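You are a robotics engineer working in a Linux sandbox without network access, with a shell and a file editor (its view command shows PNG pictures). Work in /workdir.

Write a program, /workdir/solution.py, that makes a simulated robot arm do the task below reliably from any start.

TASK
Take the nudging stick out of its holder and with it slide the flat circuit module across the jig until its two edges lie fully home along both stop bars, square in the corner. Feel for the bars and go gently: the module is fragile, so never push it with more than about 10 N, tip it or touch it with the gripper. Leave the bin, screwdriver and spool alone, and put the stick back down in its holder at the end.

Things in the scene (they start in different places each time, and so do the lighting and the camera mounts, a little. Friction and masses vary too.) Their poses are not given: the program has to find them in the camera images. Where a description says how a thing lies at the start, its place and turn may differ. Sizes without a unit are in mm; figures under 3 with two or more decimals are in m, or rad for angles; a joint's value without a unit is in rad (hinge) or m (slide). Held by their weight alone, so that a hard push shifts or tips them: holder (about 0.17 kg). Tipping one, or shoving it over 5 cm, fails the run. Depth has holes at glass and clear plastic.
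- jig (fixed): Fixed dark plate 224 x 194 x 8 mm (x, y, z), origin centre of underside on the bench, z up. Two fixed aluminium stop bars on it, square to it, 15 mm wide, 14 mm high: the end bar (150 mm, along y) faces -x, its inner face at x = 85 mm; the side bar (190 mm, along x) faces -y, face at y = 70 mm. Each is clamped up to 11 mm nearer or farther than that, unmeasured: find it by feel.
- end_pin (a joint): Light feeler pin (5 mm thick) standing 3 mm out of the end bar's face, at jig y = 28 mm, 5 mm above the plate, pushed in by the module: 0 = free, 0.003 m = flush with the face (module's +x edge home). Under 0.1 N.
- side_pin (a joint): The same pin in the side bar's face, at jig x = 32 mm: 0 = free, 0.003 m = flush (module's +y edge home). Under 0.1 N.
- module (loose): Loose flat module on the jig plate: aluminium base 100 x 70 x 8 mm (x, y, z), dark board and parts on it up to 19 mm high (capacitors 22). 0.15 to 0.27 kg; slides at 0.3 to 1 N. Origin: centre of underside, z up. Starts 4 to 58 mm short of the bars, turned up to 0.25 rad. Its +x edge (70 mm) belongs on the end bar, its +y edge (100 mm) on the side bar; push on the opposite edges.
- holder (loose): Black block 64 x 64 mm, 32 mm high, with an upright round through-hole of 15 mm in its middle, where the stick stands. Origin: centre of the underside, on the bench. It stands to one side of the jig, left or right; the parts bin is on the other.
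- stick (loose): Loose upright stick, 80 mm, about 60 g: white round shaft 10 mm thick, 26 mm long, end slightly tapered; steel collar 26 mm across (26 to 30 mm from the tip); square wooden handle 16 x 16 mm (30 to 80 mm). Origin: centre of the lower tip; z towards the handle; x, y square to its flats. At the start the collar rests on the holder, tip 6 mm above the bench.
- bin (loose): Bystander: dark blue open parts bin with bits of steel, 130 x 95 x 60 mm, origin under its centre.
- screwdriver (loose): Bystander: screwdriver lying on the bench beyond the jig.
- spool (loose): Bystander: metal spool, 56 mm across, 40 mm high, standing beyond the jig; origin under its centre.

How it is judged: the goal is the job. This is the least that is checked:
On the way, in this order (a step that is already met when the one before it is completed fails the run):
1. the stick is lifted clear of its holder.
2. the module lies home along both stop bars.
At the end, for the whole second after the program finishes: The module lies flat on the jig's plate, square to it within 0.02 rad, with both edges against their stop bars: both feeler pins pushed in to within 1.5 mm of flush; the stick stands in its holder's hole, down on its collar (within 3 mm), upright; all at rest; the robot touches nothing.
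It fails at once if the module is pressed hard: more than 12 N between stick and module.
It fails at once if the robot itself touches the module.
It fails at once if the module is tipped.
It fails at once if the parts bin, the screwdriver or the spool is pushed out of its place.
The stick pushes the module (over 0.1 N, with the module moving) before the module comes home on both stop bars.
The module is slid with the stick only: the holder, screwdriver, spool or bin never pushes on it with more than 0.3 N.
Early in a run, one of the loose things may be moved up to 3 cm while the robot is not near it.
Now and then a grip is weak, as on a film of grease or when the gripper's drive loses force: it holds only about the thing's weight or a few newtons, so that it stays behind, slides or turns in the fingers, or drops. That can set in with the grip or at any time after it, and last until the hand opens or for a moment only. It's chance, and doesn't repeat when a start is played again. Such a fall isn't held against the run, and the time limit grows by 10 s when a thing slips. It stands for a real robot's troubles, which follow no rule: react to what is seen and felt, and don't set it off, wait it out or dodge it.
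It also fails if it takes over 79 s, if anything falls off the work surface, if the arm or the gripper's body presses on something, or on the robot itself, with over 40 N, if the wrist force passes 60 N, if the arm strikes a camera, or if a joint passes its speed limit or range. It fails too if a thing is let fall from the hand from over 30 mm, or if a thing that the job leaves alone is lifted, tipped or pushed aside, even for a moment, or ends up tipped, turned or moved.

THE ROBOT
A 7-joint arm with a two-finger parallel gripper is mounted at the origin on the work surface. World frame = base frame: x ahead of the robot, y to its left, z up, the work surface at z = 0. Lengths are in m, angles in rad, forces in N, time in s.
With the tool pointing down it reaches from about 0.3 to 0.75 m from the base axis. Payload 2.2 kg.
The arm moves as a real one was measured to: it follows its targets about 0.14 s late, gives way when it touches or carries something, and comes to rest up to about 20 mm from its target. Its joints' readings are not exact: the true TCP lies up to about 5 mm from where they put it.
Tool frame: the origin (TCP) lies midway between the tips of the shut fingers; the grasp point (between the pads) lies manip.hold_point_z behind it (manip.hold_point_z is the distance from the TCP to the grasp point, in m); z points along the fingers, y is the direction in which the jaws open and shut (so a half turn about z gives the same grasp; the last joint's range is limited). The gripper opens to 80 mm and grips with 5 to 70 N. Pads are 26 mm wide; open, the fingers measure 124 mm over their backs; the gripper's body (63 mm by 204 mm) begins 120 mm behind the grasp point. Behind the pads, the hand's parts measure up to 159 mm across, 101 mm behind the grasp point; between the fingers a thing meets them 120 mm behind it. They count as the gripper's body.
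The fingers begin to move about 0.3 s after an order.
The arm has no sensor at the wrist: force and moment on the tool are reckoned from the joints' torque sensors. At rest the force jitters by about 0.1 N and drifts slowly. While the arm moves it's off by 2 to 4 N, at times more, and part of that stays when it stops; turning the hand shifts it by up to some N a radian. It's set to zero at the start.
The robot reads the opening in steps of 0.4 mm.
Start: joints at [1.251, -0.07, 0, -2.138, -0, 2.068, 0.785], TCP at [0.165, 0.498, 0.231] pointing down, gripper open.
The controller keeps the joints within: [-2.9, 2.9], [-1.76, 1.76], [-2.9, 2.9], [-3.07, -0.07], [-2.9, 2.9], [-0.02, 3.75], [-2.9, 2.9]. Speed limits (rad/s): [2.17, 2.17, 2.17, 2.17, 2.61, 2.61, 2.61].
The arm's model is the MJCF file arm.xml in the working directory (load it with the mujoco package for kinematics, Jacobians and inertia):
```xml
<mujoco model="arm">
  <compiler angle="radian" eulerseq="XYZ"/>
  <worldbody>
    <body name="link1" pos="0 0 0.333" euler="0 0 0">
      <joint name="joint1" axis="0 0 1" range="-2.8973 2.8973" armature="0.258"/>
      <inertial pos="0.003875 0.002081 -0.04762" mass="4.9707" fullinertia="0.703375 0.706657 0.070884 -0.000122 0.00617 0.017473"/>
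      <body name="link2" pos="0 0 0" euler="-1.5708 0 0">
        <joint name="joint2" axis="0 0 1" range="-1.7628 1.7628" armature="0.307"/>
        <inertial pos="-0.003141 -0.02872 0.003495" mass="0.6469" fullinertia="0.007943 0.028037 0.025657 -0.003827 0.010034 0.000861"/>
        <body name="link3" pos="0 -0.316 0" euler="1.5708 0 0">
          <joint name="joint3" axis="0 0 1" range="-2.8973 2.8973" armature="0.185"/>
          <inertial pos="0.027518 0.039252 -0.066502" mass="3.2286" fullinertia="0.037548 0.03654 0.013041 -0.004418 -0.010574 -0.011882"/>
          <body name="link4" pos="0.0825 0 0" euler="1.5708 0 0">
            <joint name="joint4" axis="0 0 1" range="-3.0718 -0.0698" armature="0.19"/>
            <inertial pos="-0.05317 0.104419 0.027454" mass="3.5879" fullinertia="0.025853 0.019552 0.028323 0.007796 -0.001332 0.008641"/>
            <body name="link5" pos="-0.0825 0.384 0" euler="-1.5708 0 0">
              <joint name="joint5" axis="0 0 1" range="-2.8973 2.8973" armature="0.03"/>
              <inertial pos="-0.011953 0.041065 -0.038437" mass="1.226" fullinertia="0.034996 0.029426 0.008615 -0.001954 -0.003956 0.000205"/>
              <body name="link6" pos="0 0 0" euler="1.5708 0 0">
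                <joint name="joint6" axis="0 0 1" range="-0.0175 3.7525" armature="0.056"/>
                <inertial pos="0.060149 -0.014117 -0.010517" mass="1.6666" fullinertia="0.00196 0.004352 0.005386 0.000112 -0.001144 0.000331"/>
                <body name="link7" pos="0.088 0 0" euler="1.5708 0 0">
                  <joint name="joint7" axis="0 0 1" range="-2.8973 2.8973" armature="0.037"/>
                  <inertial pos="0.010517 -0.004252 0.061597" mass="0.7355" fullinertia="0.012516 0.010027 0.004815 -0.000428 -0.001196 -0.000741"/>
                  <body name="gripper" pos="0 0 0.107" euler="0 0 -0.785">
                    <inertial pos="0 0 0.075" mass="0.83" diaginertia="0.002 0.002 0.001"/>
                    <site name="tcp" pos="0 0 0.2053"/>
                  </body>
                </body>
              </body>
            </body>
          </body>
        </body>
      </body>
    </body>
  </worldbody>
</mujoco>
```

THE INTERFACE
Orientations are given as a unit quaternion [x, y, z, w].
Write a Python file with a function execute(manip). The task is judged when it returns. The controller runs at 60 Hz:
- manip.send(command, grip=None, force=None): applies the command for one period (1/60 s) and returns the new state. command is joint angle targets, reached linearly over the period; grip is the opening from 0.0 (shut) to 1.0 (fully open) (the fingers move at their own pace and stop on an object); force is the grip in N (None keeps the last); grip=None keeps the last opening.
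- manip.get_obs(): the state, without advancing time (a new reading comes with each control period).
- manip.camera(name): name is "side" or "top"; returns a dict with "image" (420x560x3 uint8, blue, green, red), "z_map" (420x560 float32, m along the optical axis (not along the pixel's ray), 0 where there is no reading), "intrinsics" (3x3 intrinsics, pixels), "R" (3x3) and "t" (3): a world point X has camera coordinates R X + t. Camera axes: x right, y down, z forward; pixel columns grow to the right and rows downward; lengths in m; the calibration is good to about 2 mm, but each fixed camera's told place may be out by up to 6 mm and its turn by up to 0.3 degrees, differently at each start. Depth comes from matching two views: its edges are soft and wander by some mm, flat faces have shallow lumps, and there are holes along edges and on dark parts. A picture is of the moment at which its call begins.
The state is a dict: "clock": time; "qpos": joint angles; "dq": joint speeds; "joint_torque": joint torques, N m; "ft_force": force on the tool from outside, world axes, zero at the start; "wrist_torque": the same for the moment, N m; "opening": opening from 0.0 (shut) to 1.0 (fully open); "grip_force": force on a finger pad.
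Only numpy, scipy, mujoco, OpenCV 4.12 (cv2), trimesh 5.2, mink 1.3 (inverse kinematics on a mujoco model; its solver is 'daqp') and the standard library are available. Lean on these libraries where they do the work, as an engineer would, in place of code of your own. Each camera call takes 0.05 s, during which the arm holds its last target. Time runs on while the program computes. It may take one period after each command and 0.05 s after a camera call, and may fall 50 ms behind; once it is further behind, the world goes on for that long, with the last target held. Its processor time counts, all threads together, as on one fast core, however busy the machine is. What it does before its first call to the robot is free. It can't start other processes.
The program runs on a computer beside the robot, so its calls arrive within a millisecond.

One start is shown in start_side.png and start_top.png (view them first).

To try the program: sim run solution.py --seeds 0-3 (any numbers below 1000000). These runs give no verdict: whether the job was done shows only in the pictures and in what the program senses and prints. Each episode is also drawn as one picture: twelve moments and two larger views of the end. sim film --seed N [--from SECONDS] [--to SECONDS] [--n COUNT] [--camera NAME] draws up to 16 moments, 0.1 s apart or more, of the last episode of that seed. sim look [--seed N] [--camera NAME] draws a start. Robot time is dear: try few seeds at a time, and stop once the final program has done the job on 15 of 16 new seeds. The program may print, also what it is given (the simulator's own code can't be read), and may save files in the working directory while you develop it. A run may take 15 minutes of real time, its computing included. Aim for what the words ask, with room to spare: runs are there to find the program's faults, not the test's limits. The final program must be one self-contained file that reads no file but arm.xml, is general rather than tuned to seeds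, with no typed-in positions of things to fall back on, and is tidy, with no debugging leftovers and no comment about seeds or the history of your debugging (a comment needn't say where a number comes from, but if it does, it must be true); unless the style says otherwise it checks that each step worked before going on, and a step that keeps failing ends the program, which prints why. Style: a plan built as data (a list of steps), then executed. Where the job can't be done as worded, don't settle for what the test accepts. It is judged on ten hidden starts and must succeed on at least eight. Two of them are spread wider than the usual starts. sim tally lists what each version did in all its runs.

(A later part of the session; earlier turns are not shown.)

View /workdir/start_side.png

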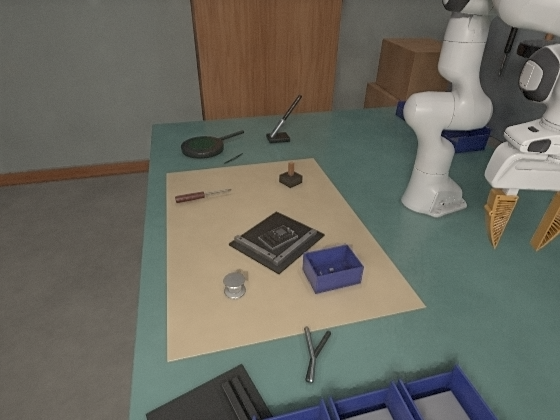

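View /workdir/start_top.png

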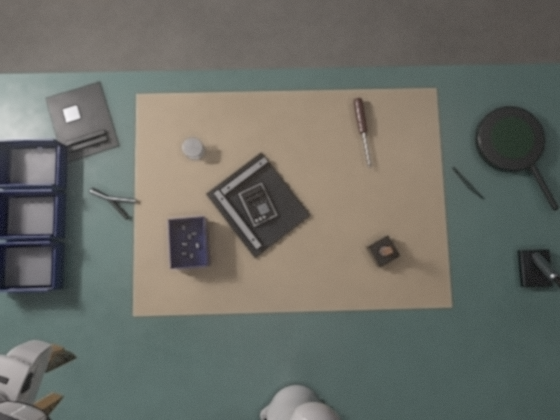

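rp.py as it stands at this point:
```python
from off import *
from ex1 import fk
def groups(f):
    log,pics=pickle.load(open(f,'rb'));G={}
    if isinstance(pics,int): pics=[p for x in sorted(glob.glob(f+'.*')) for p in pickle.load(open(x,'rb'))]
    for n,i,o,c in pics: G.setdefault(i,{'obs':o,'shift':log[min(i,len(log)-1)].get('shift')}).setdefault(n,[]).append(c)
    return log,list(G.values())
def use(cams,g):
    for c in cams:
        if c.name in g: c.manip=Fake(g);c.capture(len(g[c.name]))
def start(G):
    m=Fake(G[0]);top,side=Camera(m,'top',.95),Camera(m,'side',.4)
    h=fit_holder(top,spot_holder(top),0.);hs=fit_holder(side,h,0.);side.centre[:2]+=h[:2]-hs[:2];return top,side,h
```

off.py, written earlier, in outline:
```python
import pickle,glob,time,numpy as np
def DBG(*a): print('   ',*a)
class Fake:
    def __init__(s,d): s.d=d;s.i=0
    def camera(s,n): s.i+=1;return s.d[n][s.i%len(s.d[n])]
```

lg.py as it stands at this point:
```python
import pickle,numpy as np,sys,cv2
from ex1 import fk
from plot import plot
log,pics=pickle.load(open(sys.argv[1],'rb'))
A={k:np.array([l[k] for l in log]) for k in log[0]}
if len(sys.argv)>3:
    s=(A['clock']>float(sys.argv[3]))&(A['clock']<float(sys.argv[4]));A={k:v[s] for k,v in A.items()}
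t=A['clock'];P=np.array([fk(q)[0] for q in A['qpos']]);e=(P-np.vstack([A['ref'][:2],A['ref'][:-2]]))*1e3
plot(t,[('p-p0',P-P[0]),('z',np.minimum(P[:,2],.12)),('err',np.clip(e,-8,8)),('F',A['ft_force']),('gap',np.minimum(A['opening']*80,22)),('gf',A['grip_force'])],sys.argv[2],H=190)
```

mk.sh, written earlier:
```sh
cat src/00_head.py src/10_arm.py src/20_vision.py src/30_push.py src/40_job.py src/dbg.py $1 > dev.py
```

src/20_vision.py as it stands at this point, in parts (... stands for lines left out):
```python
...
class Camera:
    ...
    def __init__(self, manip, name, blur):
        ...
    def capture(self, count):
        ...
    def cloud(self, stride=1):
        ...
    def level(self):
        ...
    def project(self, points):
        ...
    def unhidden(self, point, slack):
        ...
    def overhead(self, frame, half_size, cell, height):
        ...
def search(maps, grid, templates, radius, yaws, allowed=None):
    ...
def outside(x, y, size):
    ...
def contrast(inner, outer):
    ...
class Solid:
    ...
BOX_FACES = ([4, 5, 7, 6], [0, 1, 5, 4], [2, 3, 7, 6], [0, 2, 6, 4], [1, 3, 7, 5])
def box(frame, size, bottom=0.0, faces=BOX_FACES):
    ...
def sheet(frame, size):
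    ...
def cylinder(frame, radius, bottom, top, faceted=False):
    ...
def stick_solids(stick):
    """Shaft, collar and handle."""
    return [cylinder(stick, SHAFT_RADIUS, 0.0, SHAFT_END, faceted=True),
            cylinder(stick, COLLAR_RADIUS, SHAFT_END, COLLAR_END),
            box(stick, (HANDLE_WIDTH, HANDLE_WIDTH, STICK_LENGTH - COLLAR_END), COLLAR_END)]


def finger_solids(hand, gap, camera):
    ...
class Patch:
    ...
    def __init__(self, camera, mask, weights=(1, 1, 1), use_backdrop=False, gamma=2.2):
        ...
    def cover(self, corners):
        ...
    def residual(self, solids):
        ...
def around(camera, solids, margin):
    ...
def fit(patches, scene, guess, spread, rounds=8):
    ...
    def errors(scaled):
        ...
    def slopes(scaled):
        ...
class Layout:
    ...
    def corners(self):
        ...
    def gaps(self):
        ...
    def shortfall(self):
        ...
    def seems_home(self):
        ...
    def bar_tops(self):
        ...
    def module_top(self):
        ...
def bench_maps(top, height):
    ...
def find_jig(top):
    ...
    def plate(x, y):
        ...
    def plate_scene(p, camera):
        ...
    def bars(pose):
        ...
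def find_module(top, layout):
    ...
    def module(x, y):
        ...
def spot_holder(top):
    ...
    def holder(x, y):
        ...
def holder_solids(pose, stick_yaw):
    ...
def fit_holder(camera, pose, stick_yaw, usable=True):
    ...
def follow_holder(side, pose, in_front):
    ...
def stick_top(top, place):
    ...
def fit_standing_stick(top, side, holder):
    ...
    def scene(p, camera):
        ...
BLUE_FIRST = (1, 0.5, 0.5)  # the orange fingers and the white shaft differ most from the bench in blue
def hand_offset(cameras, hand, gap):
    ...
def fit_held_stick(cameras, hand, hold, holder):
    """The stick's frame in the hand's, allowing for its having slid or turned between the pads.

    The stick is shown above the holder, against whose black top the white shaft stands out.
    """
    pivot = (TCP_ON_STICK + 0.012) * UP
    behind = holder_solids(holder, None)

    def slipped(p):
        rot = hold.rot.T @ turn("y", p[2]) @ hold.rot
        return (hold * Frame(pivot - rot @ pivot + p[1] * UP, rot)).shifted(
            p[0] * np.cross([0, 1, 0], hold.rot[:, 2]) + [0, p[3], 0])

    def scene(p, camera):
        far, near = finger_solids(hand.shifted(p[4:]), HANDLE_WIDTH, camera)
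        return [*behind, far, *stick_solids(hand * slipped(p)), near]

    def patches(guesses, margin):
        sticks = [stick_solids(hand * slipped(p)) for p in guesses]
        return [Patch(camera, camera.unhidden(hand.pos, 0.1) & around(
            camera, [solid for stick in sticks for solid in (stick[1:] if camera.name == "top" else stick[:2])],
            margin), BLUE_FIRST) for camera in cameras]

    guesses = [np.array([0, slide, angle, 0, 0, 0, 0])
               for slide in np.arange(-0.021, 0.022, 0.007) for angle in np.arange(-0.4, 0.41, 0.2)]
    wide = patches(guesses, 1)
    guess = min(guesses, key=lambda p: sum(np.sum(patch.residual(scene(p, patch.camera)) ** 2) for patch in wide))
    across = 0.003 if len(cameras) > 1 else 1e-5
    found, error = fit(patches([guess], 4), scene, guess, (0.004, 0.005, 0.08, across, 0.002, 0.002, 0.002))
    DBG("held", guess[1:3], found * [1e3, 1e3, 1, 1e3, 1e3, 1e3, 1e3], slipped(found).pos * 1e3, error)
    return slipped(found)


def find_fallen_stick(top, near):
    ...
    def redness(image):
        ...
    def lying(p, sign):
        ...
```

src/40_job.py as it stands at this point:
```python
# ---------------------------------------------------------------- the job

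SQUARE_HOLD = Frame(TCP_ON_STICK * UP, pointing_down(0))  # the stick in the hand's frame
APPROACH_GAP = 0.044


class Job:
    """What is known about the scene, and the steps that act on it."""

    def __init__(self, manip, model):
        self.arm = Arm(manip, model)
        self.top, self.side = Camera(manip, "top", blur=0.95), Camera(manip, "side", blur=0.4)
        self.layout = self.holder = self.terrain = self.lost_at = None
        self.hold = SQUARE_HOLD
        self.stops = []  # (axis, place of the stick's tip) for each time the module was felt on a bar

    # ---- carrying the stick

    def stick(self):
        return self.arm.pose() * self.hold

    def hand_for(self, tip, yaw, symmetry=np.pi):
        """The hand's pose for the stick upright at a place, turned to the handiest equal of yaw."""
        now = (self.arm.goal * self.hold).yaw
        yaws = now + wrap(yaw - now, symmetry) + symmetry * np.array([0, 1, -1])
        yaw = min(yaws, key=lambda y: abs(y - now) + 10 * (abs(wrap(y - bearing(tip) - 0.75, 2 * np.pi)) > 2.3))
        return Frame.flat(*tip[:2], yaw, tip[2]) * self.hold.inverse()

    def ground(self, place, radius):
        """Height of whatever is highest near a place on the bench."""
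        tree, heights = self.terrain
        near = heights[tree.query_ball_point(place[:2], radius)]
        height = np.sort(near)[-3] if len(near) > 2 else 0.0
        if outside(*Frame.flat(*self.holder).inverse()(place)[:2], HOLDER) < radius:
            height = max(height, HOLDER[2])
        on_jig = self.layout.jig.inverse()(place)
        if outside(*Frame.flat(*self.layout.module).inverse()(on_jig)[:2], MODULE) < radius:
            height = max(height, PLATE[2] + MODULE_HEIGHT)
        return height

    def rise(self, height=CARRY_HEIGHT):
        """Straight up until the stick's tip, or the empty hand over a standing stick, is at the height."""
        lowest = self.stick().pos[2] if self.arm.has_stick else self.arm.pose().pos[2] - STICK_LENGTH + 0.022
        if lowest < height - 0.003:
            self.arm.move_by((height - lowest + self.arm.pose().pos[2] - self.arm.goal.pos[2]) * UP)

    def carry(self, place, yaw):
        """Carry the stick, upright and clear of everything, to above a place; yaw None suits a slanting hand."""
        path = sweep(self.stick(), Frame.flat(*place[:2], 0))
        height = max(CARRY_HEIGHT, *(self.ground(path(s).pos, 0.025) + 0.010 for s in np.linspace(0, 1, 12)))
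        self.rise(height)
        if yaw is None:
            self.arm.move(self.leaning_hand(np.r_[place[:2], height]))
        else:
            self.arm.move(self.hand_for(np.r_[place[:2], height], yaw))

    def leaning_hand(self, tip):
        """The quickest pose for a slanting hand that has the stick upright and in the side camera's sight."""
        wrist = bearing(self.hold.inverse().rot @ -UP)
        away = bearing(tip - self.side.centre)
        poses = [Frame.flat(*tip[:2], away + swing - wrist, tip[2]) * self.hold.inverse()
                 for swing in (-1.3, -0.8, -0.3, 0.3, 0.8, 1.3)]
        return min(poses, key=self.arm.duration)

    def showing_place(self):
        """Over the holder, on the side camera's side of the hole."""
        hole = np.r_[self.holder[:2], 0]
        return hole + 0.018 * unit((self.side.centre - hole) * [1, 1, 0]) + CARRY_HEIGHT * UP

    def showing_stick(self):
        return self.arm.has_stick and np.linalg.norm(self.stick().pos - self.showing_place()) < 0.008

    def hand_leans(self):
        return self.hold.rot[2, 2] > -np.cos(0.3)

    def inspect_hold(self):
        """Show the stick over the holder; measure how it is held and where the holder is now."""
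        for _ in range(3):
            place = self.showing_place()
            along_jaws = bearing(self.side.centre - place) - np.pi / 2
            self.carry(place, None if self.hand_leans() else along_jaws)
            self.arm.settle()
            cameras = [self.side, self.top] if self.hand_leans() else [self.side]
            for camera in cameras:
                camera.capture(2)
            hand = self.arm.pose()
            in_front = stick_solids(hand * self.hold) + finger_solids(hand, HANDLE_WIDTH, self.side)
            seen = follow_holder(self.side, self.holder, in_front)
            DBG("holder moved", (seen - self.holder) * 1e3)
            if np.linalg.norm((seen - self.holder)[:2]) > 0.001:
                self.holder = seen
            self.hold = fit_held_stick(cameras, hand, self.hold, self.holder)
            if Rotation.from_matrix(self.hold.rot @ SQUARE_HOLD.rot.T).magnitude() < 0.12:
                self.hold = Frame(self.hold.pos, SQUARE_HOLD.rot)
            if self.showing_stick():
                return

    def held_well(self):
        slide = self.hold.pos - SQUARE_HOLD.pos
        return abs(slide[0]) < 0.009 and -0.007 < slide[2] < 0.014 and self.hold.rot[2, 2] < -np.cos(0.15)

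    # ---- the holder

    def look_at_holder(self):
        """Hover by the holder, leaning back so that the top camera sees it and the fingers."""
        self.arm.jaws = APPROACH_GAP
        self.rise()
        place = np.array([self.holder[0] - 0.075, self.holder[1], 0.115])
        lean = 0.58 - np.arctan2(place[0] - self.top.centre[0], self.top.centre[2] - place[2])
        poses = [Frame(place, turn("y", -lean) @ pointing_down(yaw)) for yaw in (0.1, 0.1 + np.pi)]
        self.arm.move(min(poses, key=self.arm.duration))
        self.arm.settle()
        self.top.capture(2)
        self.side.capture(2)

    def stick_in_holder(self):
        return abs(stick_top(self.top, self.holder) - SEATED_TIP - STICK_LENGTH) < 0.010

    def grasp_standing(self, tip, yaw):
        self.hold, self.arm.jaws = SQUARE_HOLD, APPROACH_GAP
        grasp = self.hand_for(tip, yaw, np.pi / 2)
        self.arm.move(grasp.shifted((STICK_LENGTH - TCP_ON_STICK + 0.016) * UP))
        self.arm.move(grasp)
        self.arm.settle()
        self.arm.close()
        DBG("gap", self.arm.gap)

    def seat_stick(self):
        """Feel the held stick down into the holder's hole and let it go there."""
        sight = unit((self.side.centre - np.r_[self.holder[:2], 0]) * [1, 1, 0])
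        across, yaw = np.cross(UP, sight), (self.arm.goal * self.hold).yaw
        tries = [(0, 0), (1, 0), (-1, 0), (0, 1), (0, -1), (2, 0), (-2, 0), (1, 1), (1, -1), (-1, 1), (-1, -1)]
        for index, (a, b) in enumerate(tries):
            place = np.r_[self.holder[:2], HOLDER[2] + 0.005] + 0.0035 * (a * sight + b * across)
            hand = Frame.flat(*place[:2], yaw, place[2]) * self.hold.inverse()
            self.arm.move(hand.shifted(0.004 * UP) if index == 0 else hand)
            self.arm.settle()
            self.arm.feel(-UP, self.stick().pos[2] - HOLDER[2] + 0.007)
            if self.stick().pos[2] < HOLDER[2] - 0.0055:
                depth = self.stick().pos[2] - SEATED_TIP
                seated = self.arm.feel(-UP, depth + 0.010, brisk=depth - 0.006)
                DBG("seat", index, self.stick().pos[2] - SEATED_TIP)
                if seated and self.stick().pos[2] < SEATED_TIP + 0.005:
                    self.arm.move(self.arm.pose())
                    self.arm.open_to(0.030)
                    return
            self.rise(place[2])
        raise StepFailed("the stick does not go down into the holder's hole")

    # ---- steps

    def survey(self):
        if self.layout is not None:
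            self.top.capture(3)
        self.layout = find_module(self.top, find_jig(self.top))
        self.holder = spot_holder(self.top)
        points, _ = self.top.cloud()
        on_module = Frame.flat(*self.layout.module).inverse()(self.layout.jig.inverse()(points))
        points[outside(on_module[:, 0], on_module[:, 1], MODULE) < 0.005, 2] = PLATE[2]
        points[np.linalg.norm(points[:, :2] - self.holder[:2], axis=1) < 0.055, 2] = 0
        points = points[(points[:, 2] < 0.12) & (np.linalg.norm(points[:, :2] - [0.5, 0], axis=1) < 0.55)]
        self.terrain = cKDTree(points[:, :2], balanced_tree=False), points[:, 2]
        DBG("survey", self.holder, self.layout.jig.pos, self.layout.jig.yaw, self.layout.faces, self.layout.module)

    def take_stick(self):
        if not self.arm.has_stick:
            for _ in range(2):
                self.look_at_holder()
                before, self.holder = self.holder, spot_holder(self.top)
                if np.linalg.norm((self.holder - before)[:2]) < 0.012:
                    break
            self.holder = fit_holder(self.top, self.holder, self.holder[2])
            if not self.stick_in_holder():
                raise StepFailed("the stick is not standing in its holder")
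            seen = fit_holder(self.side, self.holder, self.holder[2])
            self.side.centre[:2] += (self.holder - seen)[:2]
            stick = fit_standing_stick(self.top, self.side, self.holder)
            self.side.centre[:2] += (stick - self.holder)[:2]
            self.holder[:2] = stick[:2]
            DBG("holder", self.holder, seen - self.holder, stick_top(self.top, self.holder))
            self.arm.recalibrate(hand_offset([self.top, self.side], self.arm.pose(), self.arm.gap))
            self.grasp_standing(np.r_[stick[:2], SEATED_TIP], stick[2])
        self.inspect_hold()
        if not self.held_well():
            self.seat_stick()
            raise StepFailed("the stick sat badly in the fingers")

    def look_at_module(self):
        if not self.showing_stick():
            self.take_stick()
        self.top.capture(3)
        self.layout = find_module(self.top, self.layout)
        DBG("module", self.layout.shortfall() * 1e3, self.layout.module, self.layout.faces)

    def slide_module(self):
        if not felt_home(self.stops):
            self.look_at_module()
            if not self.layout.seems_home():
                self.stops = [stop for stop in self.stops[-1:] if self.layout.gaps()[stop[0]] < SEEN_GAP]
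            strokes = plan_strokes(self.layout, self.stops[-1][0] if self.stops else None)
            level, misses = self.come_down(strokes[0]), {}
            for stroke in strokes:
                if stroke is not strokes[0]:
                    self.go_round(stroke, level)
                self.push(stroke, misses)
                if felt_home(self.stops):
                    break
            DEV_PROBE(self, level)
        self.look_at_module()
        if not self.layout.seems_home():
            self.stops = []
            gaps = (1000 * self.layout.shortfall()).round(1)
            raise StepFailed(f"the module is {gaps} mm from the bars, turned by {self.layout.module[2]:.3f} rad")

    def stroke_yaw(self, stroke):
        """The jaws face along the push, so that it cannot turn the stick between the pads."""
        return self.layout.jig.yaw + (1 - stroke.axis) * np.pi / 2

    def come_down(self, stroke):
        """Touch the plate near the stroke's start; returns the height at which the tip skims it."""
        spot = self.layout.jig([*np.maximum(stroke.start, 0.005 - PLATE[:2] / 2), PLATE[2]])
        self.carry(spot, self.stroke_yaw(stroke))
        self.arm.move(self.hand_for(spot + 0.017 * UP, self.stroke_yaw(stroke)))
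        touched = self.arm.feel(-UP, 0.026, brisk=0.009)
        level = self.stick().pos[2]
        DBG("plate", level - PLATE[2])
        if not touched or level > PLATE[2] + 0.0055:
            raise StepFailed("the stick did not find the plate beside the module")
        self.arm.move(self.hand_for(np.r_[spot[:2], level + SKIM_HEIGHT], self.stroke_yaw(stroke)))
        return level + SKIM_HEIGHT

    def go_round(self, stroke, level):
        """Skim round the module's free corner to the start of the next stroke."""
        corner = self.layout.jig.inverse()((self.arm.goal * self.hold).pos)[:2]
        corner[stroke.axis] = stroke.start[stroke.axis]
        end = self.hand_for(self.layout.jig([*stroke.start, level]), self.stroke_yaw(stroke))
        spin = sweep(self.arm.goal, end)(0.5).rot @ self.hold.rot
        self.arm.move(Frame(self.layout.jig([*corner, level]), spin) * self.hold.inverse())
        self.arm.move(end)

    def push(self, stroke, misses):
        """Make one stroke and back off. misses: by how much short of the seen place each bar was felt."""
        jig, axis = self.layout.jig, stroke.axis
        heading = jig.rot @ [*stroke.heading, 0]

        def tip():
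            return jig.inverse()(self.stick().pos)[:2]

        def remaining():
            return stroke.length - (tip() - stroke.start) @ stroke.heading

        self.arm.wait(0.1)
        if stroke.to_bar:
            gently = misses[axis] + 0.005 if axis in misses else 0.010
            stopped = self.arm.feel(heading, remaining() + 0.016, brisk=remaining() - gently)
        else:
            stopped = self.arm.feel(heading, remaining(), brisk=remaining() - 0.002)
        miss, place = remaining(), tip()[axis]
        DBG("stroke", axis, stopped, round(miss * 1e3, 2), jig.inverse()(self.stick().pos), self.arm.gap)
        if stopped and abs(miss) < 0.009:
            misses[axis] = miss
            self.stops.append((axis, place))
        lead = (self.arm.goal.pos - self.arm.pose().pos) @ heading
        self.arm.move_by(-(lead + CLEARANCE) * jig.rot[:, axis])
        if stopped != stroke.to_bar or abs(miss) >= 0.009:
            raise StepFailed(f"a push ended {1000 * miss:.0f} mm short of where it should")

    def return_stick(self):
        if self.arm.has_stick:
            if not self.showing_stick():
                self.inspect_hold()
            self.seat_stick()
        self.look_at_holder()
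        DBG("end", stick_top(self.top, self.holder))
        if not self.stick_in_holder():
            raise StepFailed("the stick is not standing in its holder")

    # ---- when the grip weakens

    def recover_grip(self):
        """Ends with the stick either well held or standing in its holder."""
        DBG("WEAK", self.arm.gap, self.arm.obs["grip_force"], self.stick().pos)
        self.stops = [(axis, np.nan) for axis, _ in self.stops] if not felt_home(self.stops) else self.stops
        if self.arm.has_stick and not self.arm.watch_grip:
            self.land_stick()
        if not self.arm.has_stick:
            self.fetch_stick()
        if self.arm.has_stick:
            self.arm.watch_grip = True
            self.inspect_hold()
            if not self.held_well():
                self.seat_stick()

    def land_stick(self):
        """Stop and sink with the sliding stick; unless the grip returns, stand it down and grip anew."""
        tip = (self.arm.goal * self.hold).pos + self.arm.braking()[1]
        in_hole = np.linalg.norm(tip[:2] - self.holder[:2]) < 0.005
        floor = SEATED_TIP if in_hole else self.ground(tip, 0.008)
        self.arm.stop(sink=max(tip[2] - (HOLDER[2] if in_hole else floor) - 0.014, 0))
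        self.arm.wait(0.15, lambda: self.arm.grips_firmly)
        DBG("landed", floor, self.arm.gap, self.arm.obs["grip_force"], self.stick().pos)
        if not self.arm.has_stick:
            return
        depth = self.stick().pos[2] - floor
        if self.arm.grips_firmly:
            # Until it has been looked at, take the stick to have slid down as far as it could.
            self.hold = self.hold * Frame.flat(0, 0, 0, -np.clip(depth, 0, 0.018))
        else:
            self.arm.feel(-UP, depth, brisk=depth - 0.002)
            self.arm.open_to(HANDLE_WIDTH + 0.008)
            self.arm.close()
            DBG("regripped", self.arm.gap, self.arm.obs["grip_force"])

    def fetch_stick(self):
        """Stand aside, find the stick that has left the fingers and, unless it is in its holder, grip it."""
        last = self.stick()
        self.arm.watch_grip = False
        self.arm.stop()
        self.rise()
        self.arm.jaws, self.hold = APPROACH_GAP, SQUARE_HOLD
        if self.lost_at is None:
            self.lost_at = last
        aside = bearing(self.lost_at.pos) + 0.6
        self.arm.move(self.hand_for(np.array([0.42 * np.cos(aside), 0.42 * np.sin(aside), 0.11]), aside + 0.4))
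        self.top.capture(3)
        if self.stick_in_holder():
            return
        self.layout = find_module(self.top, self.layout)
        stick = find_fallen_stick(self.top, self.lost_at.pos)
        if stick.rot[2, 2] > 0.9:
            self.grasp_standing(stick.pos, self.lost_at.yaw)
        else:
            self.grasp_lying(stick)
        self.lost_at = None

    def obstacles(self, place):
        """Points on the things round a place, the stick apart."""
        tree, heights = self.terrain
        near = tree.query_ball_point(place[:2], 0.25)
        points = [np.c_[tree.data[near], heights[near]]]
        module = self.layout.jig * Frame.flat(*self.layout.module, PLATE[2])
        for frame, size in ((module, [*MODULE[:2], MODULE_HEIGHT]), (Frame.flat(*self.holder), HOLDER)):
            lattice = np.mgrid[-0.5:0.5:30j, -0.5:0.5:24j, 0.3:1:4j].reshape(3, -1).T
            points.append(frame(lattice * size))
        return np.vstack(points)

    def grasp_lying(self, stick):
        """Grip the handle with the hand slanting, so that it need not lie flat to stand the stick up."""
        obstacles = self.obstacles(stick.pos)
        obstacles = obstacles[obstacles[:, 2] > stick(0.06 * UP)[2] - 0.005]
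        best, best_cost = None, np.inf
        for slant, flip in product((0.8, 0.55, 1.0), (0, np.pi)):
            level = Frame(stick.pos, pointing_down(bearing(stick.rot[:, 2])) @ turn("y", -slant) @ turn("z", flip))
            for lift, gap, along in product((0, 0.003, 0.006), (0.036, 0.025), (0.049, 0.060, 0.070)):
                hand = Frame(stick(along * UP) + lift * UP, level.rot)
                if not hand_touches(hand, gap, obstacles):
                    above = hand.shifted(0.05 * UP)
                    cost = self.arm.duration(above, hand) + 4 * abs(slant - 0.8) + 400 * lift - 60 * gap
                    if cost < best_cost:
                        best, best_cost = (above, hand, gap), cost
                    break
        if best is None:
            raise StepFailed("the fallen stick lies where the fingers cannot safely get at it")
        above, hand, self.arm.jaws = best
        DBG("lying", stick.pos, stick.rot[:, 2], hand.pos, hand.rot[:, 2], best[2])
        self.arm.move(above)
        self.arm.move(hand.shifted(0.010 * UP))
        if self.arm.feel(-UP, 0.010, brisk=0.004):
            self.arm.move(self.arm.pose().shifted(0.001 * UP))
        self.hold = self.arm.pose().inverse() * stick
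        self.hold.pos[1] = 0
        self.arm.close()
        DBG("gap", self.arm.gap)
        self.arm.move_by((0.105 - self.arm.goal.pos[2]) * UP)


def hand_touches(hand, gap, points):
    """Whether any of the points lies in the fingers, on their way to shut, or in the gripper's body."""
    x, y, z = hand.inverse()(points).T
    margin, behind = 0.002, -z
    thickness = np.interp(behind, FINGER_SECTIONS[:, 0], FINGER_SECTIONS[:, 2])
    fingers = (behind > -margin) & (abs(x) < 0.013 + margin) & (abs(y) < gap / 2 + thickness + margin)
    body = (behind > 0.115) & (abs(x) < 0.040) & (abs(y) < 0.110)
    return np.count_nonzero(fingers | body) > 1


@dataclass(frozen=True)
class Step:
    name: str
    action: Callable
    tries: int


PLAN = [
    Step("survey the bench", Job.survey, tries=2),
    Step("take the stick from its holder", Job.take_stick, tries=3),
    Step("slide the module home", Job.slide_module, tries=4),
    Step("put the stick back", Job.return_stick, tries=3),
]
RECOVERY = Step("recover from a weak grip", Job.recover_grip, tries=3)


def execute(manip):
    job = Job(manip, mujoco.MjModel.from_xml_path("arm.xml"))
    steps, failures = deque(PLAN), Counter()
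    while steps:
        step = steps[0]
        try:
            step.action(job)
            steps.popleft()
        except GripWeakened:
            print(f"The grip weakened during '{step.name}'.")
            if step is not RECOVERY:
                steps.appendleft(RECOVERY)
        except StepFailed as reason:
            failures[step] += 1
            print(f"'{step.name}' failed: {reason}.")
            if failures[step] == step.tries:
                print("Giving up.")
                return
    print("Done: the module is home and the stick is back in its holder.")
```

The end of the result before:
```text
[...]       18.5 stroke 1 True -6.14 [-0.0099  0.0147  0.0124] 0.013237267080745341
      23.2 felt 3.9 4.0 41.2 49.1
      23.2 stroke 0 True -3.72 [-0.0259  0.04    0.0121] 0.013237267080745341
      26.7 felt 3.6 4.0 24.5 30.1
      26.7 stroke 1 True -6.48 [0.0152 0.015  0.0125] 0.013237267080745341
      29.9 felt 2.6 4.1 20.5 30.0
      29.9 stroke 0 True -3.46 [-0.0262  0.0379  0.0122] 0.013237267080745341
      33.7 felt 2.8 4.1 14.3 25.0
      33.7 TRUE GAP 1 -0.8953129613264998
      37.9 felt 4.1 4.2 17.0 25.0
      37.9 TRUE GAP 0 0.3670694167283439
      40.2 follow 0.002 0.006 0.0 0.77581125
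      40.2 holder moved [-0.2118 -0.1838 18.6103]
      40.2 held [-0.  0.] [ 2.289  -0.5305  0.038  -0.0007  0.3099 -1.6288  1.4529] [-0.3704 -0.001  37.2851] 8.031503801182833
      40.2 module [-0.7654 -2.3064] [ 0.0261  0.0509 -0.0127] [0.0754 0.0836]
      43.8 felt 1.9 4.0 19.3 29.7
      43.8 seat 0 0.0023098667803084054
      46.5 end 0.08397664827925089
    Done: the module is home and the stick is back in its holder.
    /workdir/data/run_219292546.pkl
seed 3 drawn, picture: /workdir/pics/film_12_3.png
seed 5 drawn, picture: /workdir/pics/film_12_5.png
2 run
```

```bash
cd /workdir; cat > a15.py <<'E'
from rp import *
import off,sys
rows=[]
for f in sys.argv[1:]:
    log,G=groups(f);D=off.DBG;off.DBG=lambda *a:0;top,side,h=start(G);r=[];st=fit_standing_stick(top,side,h);side.centre[:2]+=(st-h)[:2];h[:2]=st[:2];off.DBG=D
    for g in G[1:]:
        use([top,side],g);p,R,_=fk(g['obs']['qpos']);T=Frame(p+g['shift'],R)
        if g['obs']['opening']<.25 and 'side' in g:
            H=fit_held_stick([side],T,Frame(.036*UP,pointing_down(0)),h);c=T([0,0,.025])
            r+=[draw(side,[],15,250,c),draw(side,stick_solids(T*H)+holder_solids(h,None),15,250,c)]
    rows.append(np.hstack((r+[r[0]*0]*6)[:6]))
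cv2.imwrite('data/p.png',np.vstack(rows))
E
python a15.py data/run_219286460.pkl data/run_219292546.pkl;python lg.py data/run_219292546.pkl data/q.png 8 31
```

View /workdir/data/p.png

View /workdir/data/q.png

```text
    held [-0.  0.] [-0.0935  1.9723  0.004   0.0001  1.728  -0.3852  0.0607] [ 0.2847  0.0001 34.0273] 10.7232699803481
    held [-0.  0.] [ 3.114   2.2843 -0.023  -0.0002  0.6763 -2.0452  1.1725] [-4.2167 -0.0002 33.7031] 8.651048622185428
    held [-0.  0.] [ 1.4143  2.5824  0.0312 -0.0004  0.4876 -1.5194  1.5973] [ 0.0808 -0.0004 33.3943] 9.798331223057598
    held [-0.  0.] [ 1.0883 -0.9554  0.027   0.0004  0.2587 -1.3795  1.2576] [ 0.2086  0.0004 36.9378] 11.772643728943908
    held [-0.  0.] [ 2.2338 -1.5148  0.0432 -0.0003  0.1356 -1.4085  1.4156] [-0.1613 -0.0003 37.47  ] 8.034951900429006
```

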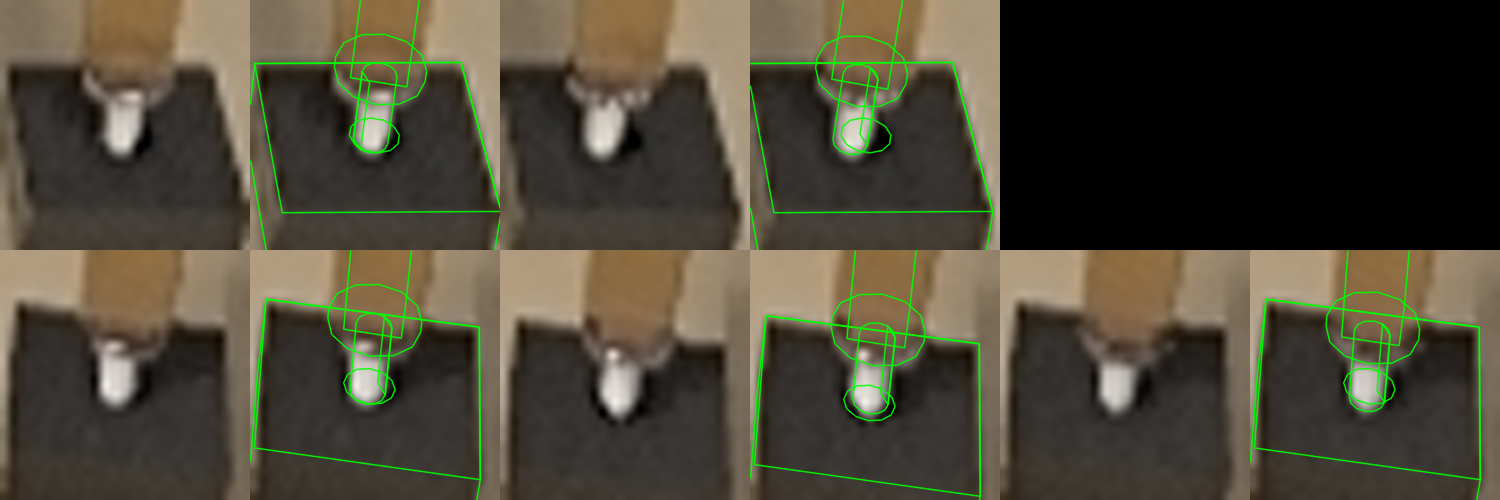

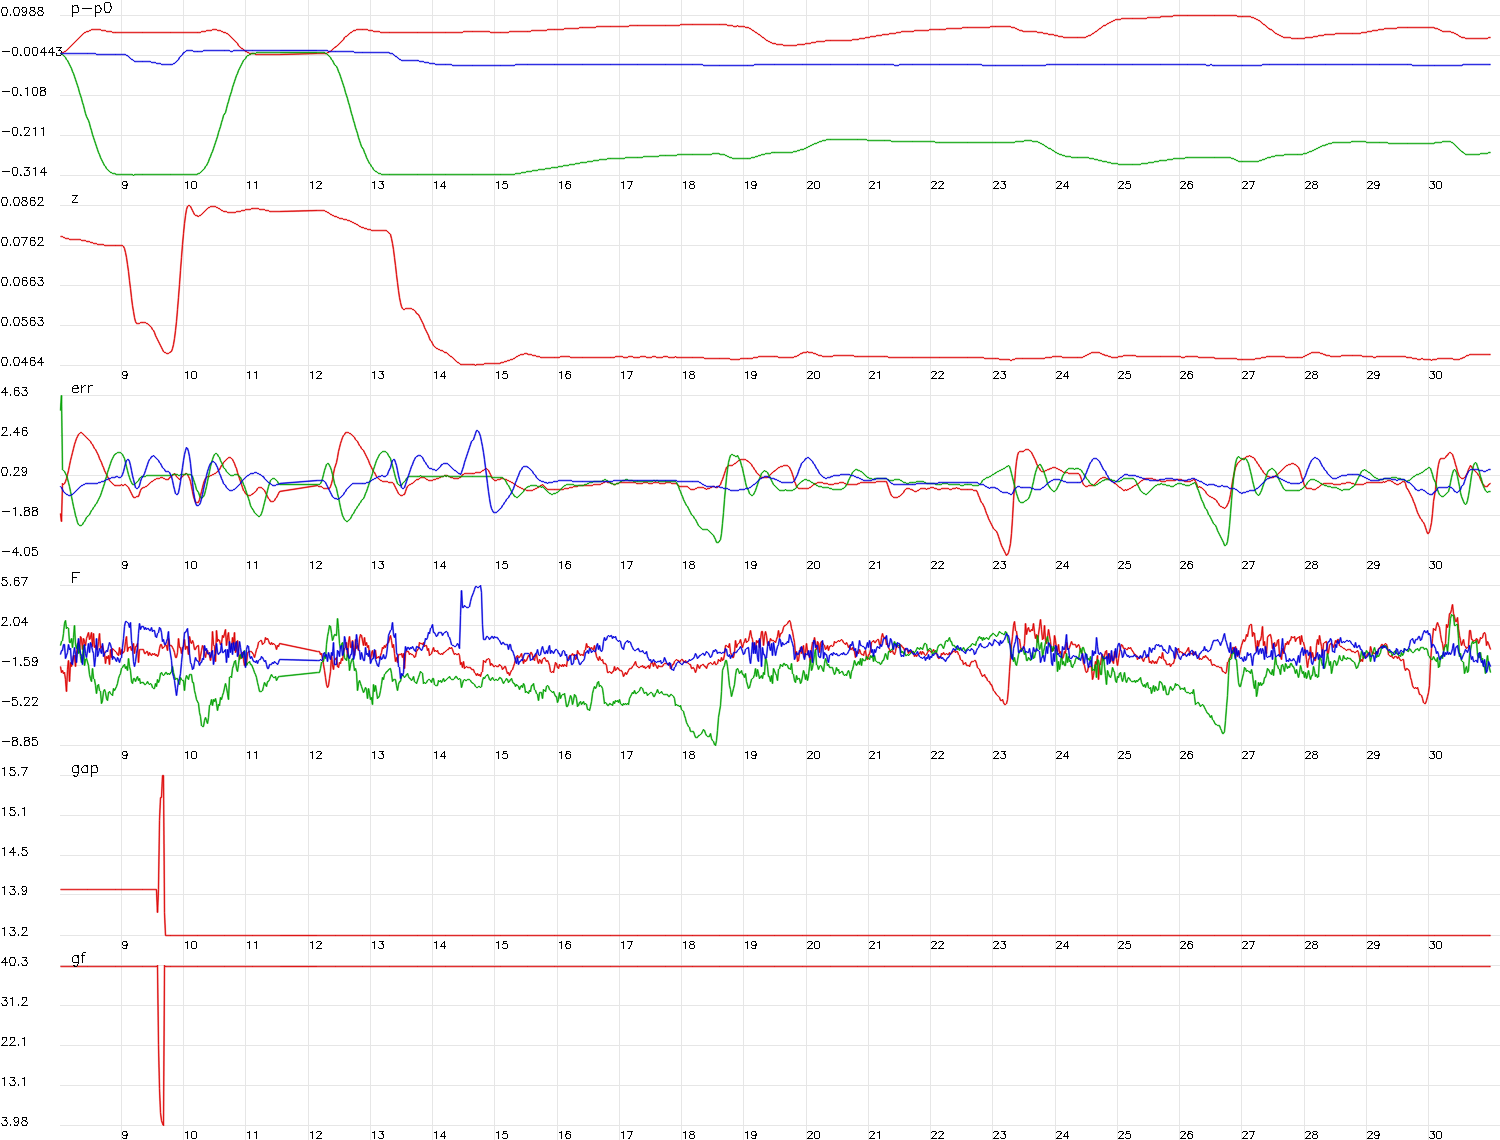

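```bash
cd /workdir; cat > ed.py <<'E'
def cut(s,a,b,new): 
    i=s.index(a);j=s.index(b,i) if b else len(s);return s[:i]+new+s[j:]
def rep(s,a,b):
    assert a in s,a
    return s.replace(a,b)
E
python - <<'E'
from ed import *
s=open('src/20_vision.py').read()
s=rep(s,"cylinder(stick, SHAFT_RADIUS, 0.0, SHAFT_END","cylinder(stick, SHAFT_RADIUS, 0.0015, SHAFT_END")
s=cut(s,"    guesses = [np.array([0, slide","    across =",'''    def best(guesses):
        wide = patches(guesses, 2)
        return min(guesses, key=lambda p: sum(np.sum(patch.residual(scene(p, patch.camera)) ** 2) for patch in wide))

    guess = best([np.array([0, slide, angle, 0, 0, 0, 0])
                  for slide in np.arange(-0.02, 0.021, 0.01) for angle in np.arange(-0.45, 0.46, 0.15)])
    guess = best([guess + [sideways, slide, angle, 0, 0, 0, 0] for slide in (-0.004, 0, 0.004)
                  for sideways in (-0.003, 0, 0.003) for angle in (0, -guess[2] / 2)])
''')
open('src/20_vision.py','w').write(s)
s=open('src/40_job.py').read()
s=cut(s,'''        """The hand's pose for the stick upright at a place, turned''',"    def ground",'''        """The hand's pose for the stick upright at a place, turned to the equal of yaw nearest HANDY_YAW."""
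        return Frame.flat(*tip[:2], HANDY_YAW + wrap(yaw - HANDY_YAW, symmetry), tip[2]) * self.hold.inverse()

''')
s=rep(s,"APPROACH_GAP = 0.044\n","APPROACH_GAP = 0.044\nHANDY_YAW = 0.3  # keeps the last joint in range and the hand the way round it was calibrated\n")
s=cut(s,"        poses = [Frame(place, turn","        self.arm.settle()","        self.arm.move(Frame(place, turn(\"y\", -lean) @ pointing_down(0.1)))\n")
s=rep(s,"self.arm.move(self.hand_for(np.array([0.42 * np.cos(aside), 0.42 * np.sin(aside), 0.11]), aside + 0.4))","self.arm.move(Frame(np.array([0.42 * np.cos(aside), 0.42 * np.sin(aside), 0.14]), pointing_down(aside)))")
s=rep(s,"else 0.010\n","else 0.012\n")
s=rep(s,"""        if stopped and abs(miss) < 0.009:
""","""        as_planned = stopped == stroke.to_bar and miss < 0.010
        if stopped and as_planned:
""")
s=rep(s,"if stopped != stroke.to_bar or abs(miss) >= 0.009:","if not as_planned:")
open('src/40_job.py','w').write(s)
E
cat > src/drop.py <<'E'
_send=_Tap.send;_DR={'t':None,'n':0}
def _s(s,c,**k):
    a=_ARM[0]
    if _DR['t'] is None and a.has_stick and _COND(a): _DR['t']=a.obs['clock'];DBG('FORCED DROP')
    if _DR['t'] is not None and a.obs['clock']<_DR['t']+_DUR: k['grip']=.6
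    return _send(s,c,**k)
_Tap.send=_s
_DUR=.6
def _COND(a): return np.linalg.norm(a.trail[-1].pos[:2]-a.trail[-2].pos[:2])*60>_V
_V=.15
E
sh mk.sh src/drop.py; sim run dev.py --seeds 6-7
```

```text
seed 6: ran (39.95 s, 1.8 s of it while the program computed)
  peaks (forces smoothed over 0.04 s; joint_speed as a share of its limit): {'wrist_N': 20.04, 'joint_speed': 0.98}
  printed:
      0.0 bars [0.0955 0.0635] [0.0958 0.0618]
      0.0 holder 1.4435487
      0.0 survey [0.492 0.176 1.5  ] [ 0.5251 -0.0284  0.    ] -0.19851535543696763 [0.0956 0.0626] [-0.0102  0.0078  0.1385]
      4.5 holder 1.3987138
      4.5 stick yaw -0.12756500295580375 [-1.1721  0.7022 -0.6237  0.4088]
      4.5 holder [0.4901 0.1749 1.5123] [ 0.0025  0.0049 -0.0151] 0.08374143211240725
      4.5 hand [-5.9403  1.9599 -0.8526] 6.4187030761438635
      9.3 gap 0.0139527950310559
    The grip weakened during 'take the stick from its holder'.
      9.4 WEAK 0.01466832298136646 16.61569833755493 [0.4899 0.1747 0.0061]
      9.6 landed 0.006000000000000002 0.015741614906832298 1.8254261836409569 [0.49   0.1747 0.0062]
      10.7 regripped 0.013237267080745341 39.998947684543964
      11.4 follow 0.002 0.006 -2.220446049250313e-16 0.8078049
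      11.4 holder moved [  0.0908  -0.1978 -10.4162]
      11.4 held [ 0. -0.] [-0.1423  0.6344  0.0199 -0.      1.4288  0.1822 -0.5202] [ 1.0986 -0.     35.356 ] 10.752970328643123
      12.0 follow 0.002 0.004 -2.220446049250313e-16 0.8234146
      12.0 holder moved [  0.0933  -0.2117 -10.3568]
      12.0 held [ 0. -0.] [ 0.6979 -0.2689  0.0317  0.0003  1.6492 -0.3382 -0.0125] [ 1.9197  0.0003 35.6009] 12.104833907544018
      12.0 module [55.8331 19.8314] [-0.0102  0.0078  0.1388] [0.0956 0.0626]
      13.3 FORCED DROP
    The grip weakened during 'slide the module home'.
      13.6 WEAK 0.0139527950310559 23.765271439187927 [0.4869 0.1033 0.0438]
      14.1 landed 0.0022062846220232135 0.04758260869565218 0.0 [0.4841 0.0887 0.0174]
      16.1 regripped 0.0003577639751552795 0.0
      17.7 fallen 55 [0.3952 0.0321 0.0075] [-0.6301 -0.7718 -0.0849] {1: (array([ 0.0023, -0.0003, -0.    ,  0.0228, -0.0002]), np.float64(13.23910356699658)), -1: (array([ 0.0001, -0.0048, -0.    ,  0.0968, -0.0001]), np.float64(18.84291778509206))}
      17.7 lying [0.4312 0.0749 0.0121] [-0.6124 -0.786  -0.0847] [0.4012 0.0364 0.011 ] [ 0.3212  0.4123 -0.8525] 0.036
      21.6 gap 0.010375155279503109
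    'recover from a weak grip' failed: the hand met something in its way.
      37.8 WEAK 0.010017391304347827 39.986986219882965 [0.5055 0.0947 0.0799]
    'recover from a weak grip' failed: the hand met something in its way.
      38.4 WEAK 0.010375155279503109 39.98747169971466 [0.5284 0.1003 0.0801]
    'recover from a weak grip' failed: the hand met something in its way.
    Giving up.
    /workdir/data/run_219402662.pkl
seed 7: ran (44.48 s, 2.8 s of it while the program computed)
  peaks (forces smoothed over 0.04 s; joint_speed as a share of its limit): {'wrist_N': 4.94, 'joint_speed': 0.77}
  printed:
      0.0 bars [0.0805 0.0705] [0.0798 0.0693]
      0.0 holder 1.3136027
      0.0 survey [0.408 0.384 0.5  ] [0.6224 0.0647 0.    ] -0.4409136603199608 [0.0802 0.0699] [-0.0064 -0.0029  0.0261]
      3.3 holder 1.3279254
      3.3 stick yaw 0.12518086359332697 [0.697  1.4704 0.2034 0.1733]
      3.3 holder [0.4068 0.3851 0.4826] [0.0084 0.0016 0.0051] 0.0830048218325663
      3.3 hand [-7.2189 -1.9255  0.6521] 8.023836662739313
      7.5 gap 0.0139527950310559
      9.0 follow 0.002 0.004 -1.1102230246251565e-16 0.7696793
      9.0 holder moved [-0.2345 -0.158   7.8696]
      9.0 held [ 0. -0.] [-0.3207  0.2647  0.0218  0.0003  0.677  -0.8276  0.5244] [ 1.3678  0.0003 35.7238] 6.969577918191052
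      9.0 module [36.6001 37.8235] [-0.0064 -0.0029  0.0264] [0.0802 0.0699]
      10.1 FORCED DROP
    The grip weakened during 'slide the module home'.
      10.4 WEAK 0.014310559006211181 19.488431811332703 [0.4698 0.3328 0.0432]
      10.9 landed 0.0014228942699898717 0.04794037267080745 0.0 [0.4814 0.3144 0.0163]
      12.9 regripped 0.0003577639751552795 0.0
      14.6 fallen 89 [0.5652 0.3005 0.005 ] [-0.9958  0.0906  0.0149] {1: (array([-0.0006,  0.0021,  0.    , -0.0839,  0.0001]), np.float64(20.941998444926476)), -1: (array([-0.0015,  0.0015, -0.    , -0.0904, -0.0002]), np.float64(18.114443046583357))}
      14.6 lying [0.5096 0.312  0.0058] [ 0.9835 -0.1801 -0.0147] [0.5686 0.3012 0.0109] [-0.5141  0.0941 -0.8525] 0.036
      20.4 felt 1.2 4.2 0.9 10.0
      21.6 gap 0.0003577639751552795
    The grip weakened during 'recover from a weak grip'.
      21.6 WEAK 0.0003577639751552795 0.5859738411457727 [0.5102 0.3122 0.0069]
      27.8 fallen 96 [0.5613 0.2938 0.0057] [-0.9477  0.319   0.0076] {1: (array([-0.0014,  0.0022, -0.    , -0.0804, -0.0001]), np.float64(20.764879722082437)), -1: (array([ 0.0014,  0.001 ,  0.    , -0.0728,  0.0001]), np.float64(17.956169637740487))}
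      27.8 lying [0.5119 0.3161 0.0061] [ 0.922  -0.3871 -0.0077] [0.5571 0.2971 0.0117] [-0.4819  0.2023 -0.8525] 0.036
      32.8 gap 0.013237267080745341
      36.6 follow 0.002 0.004 -1.1102230246251565e-16 0.7619048
      36.6 holder moved [-0.2088 -0.167   5.9199]
      36.6 held [-0.004 -0.15 ] [ 7.2058 -4.0999 -0.0528 -0.4925  1.1977 -2.229  -1.1477] [-47.3336  -0.4897  24.6642] 7.6843998968356635
      38.0 follow 0.002 0.004 -1.1102230246251565e-16 0.7619048
      38.0 holder moved [-0.217  -0.2211  6.6566]
      38.0 held [ 0. -0.] [-0.076  -0.8944 -0.0449 -0.2966  1.1711 -3.2773 -1.871 ] [-49.0583  -0.7858  23.2266] 7.256547447545892
      41.9 felt 3.0 4.2 20.8 29.5
      41.9 seat 0 0.001703402668031647
    'slide the module home' failed: the place [0.332 0.385 0.115] is out of reach.
    'slide the module home' failed: the place [0.332 0.385 0.115] is out of reach.
    'slide the module home' failed: the place [0.332 0.385 0.115] is out of reach.
    'slide the module home' failed: the place [0.332 0.385 0.115] is out of reach.
    Giving up.
    /workdir/data/run_219407678.pkl
seed 6 drawn, picture: /workdir/pics/film_14_6.png
seed 7 drawn, picture: /workdir/pics/film_14_7.png
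2 run
```

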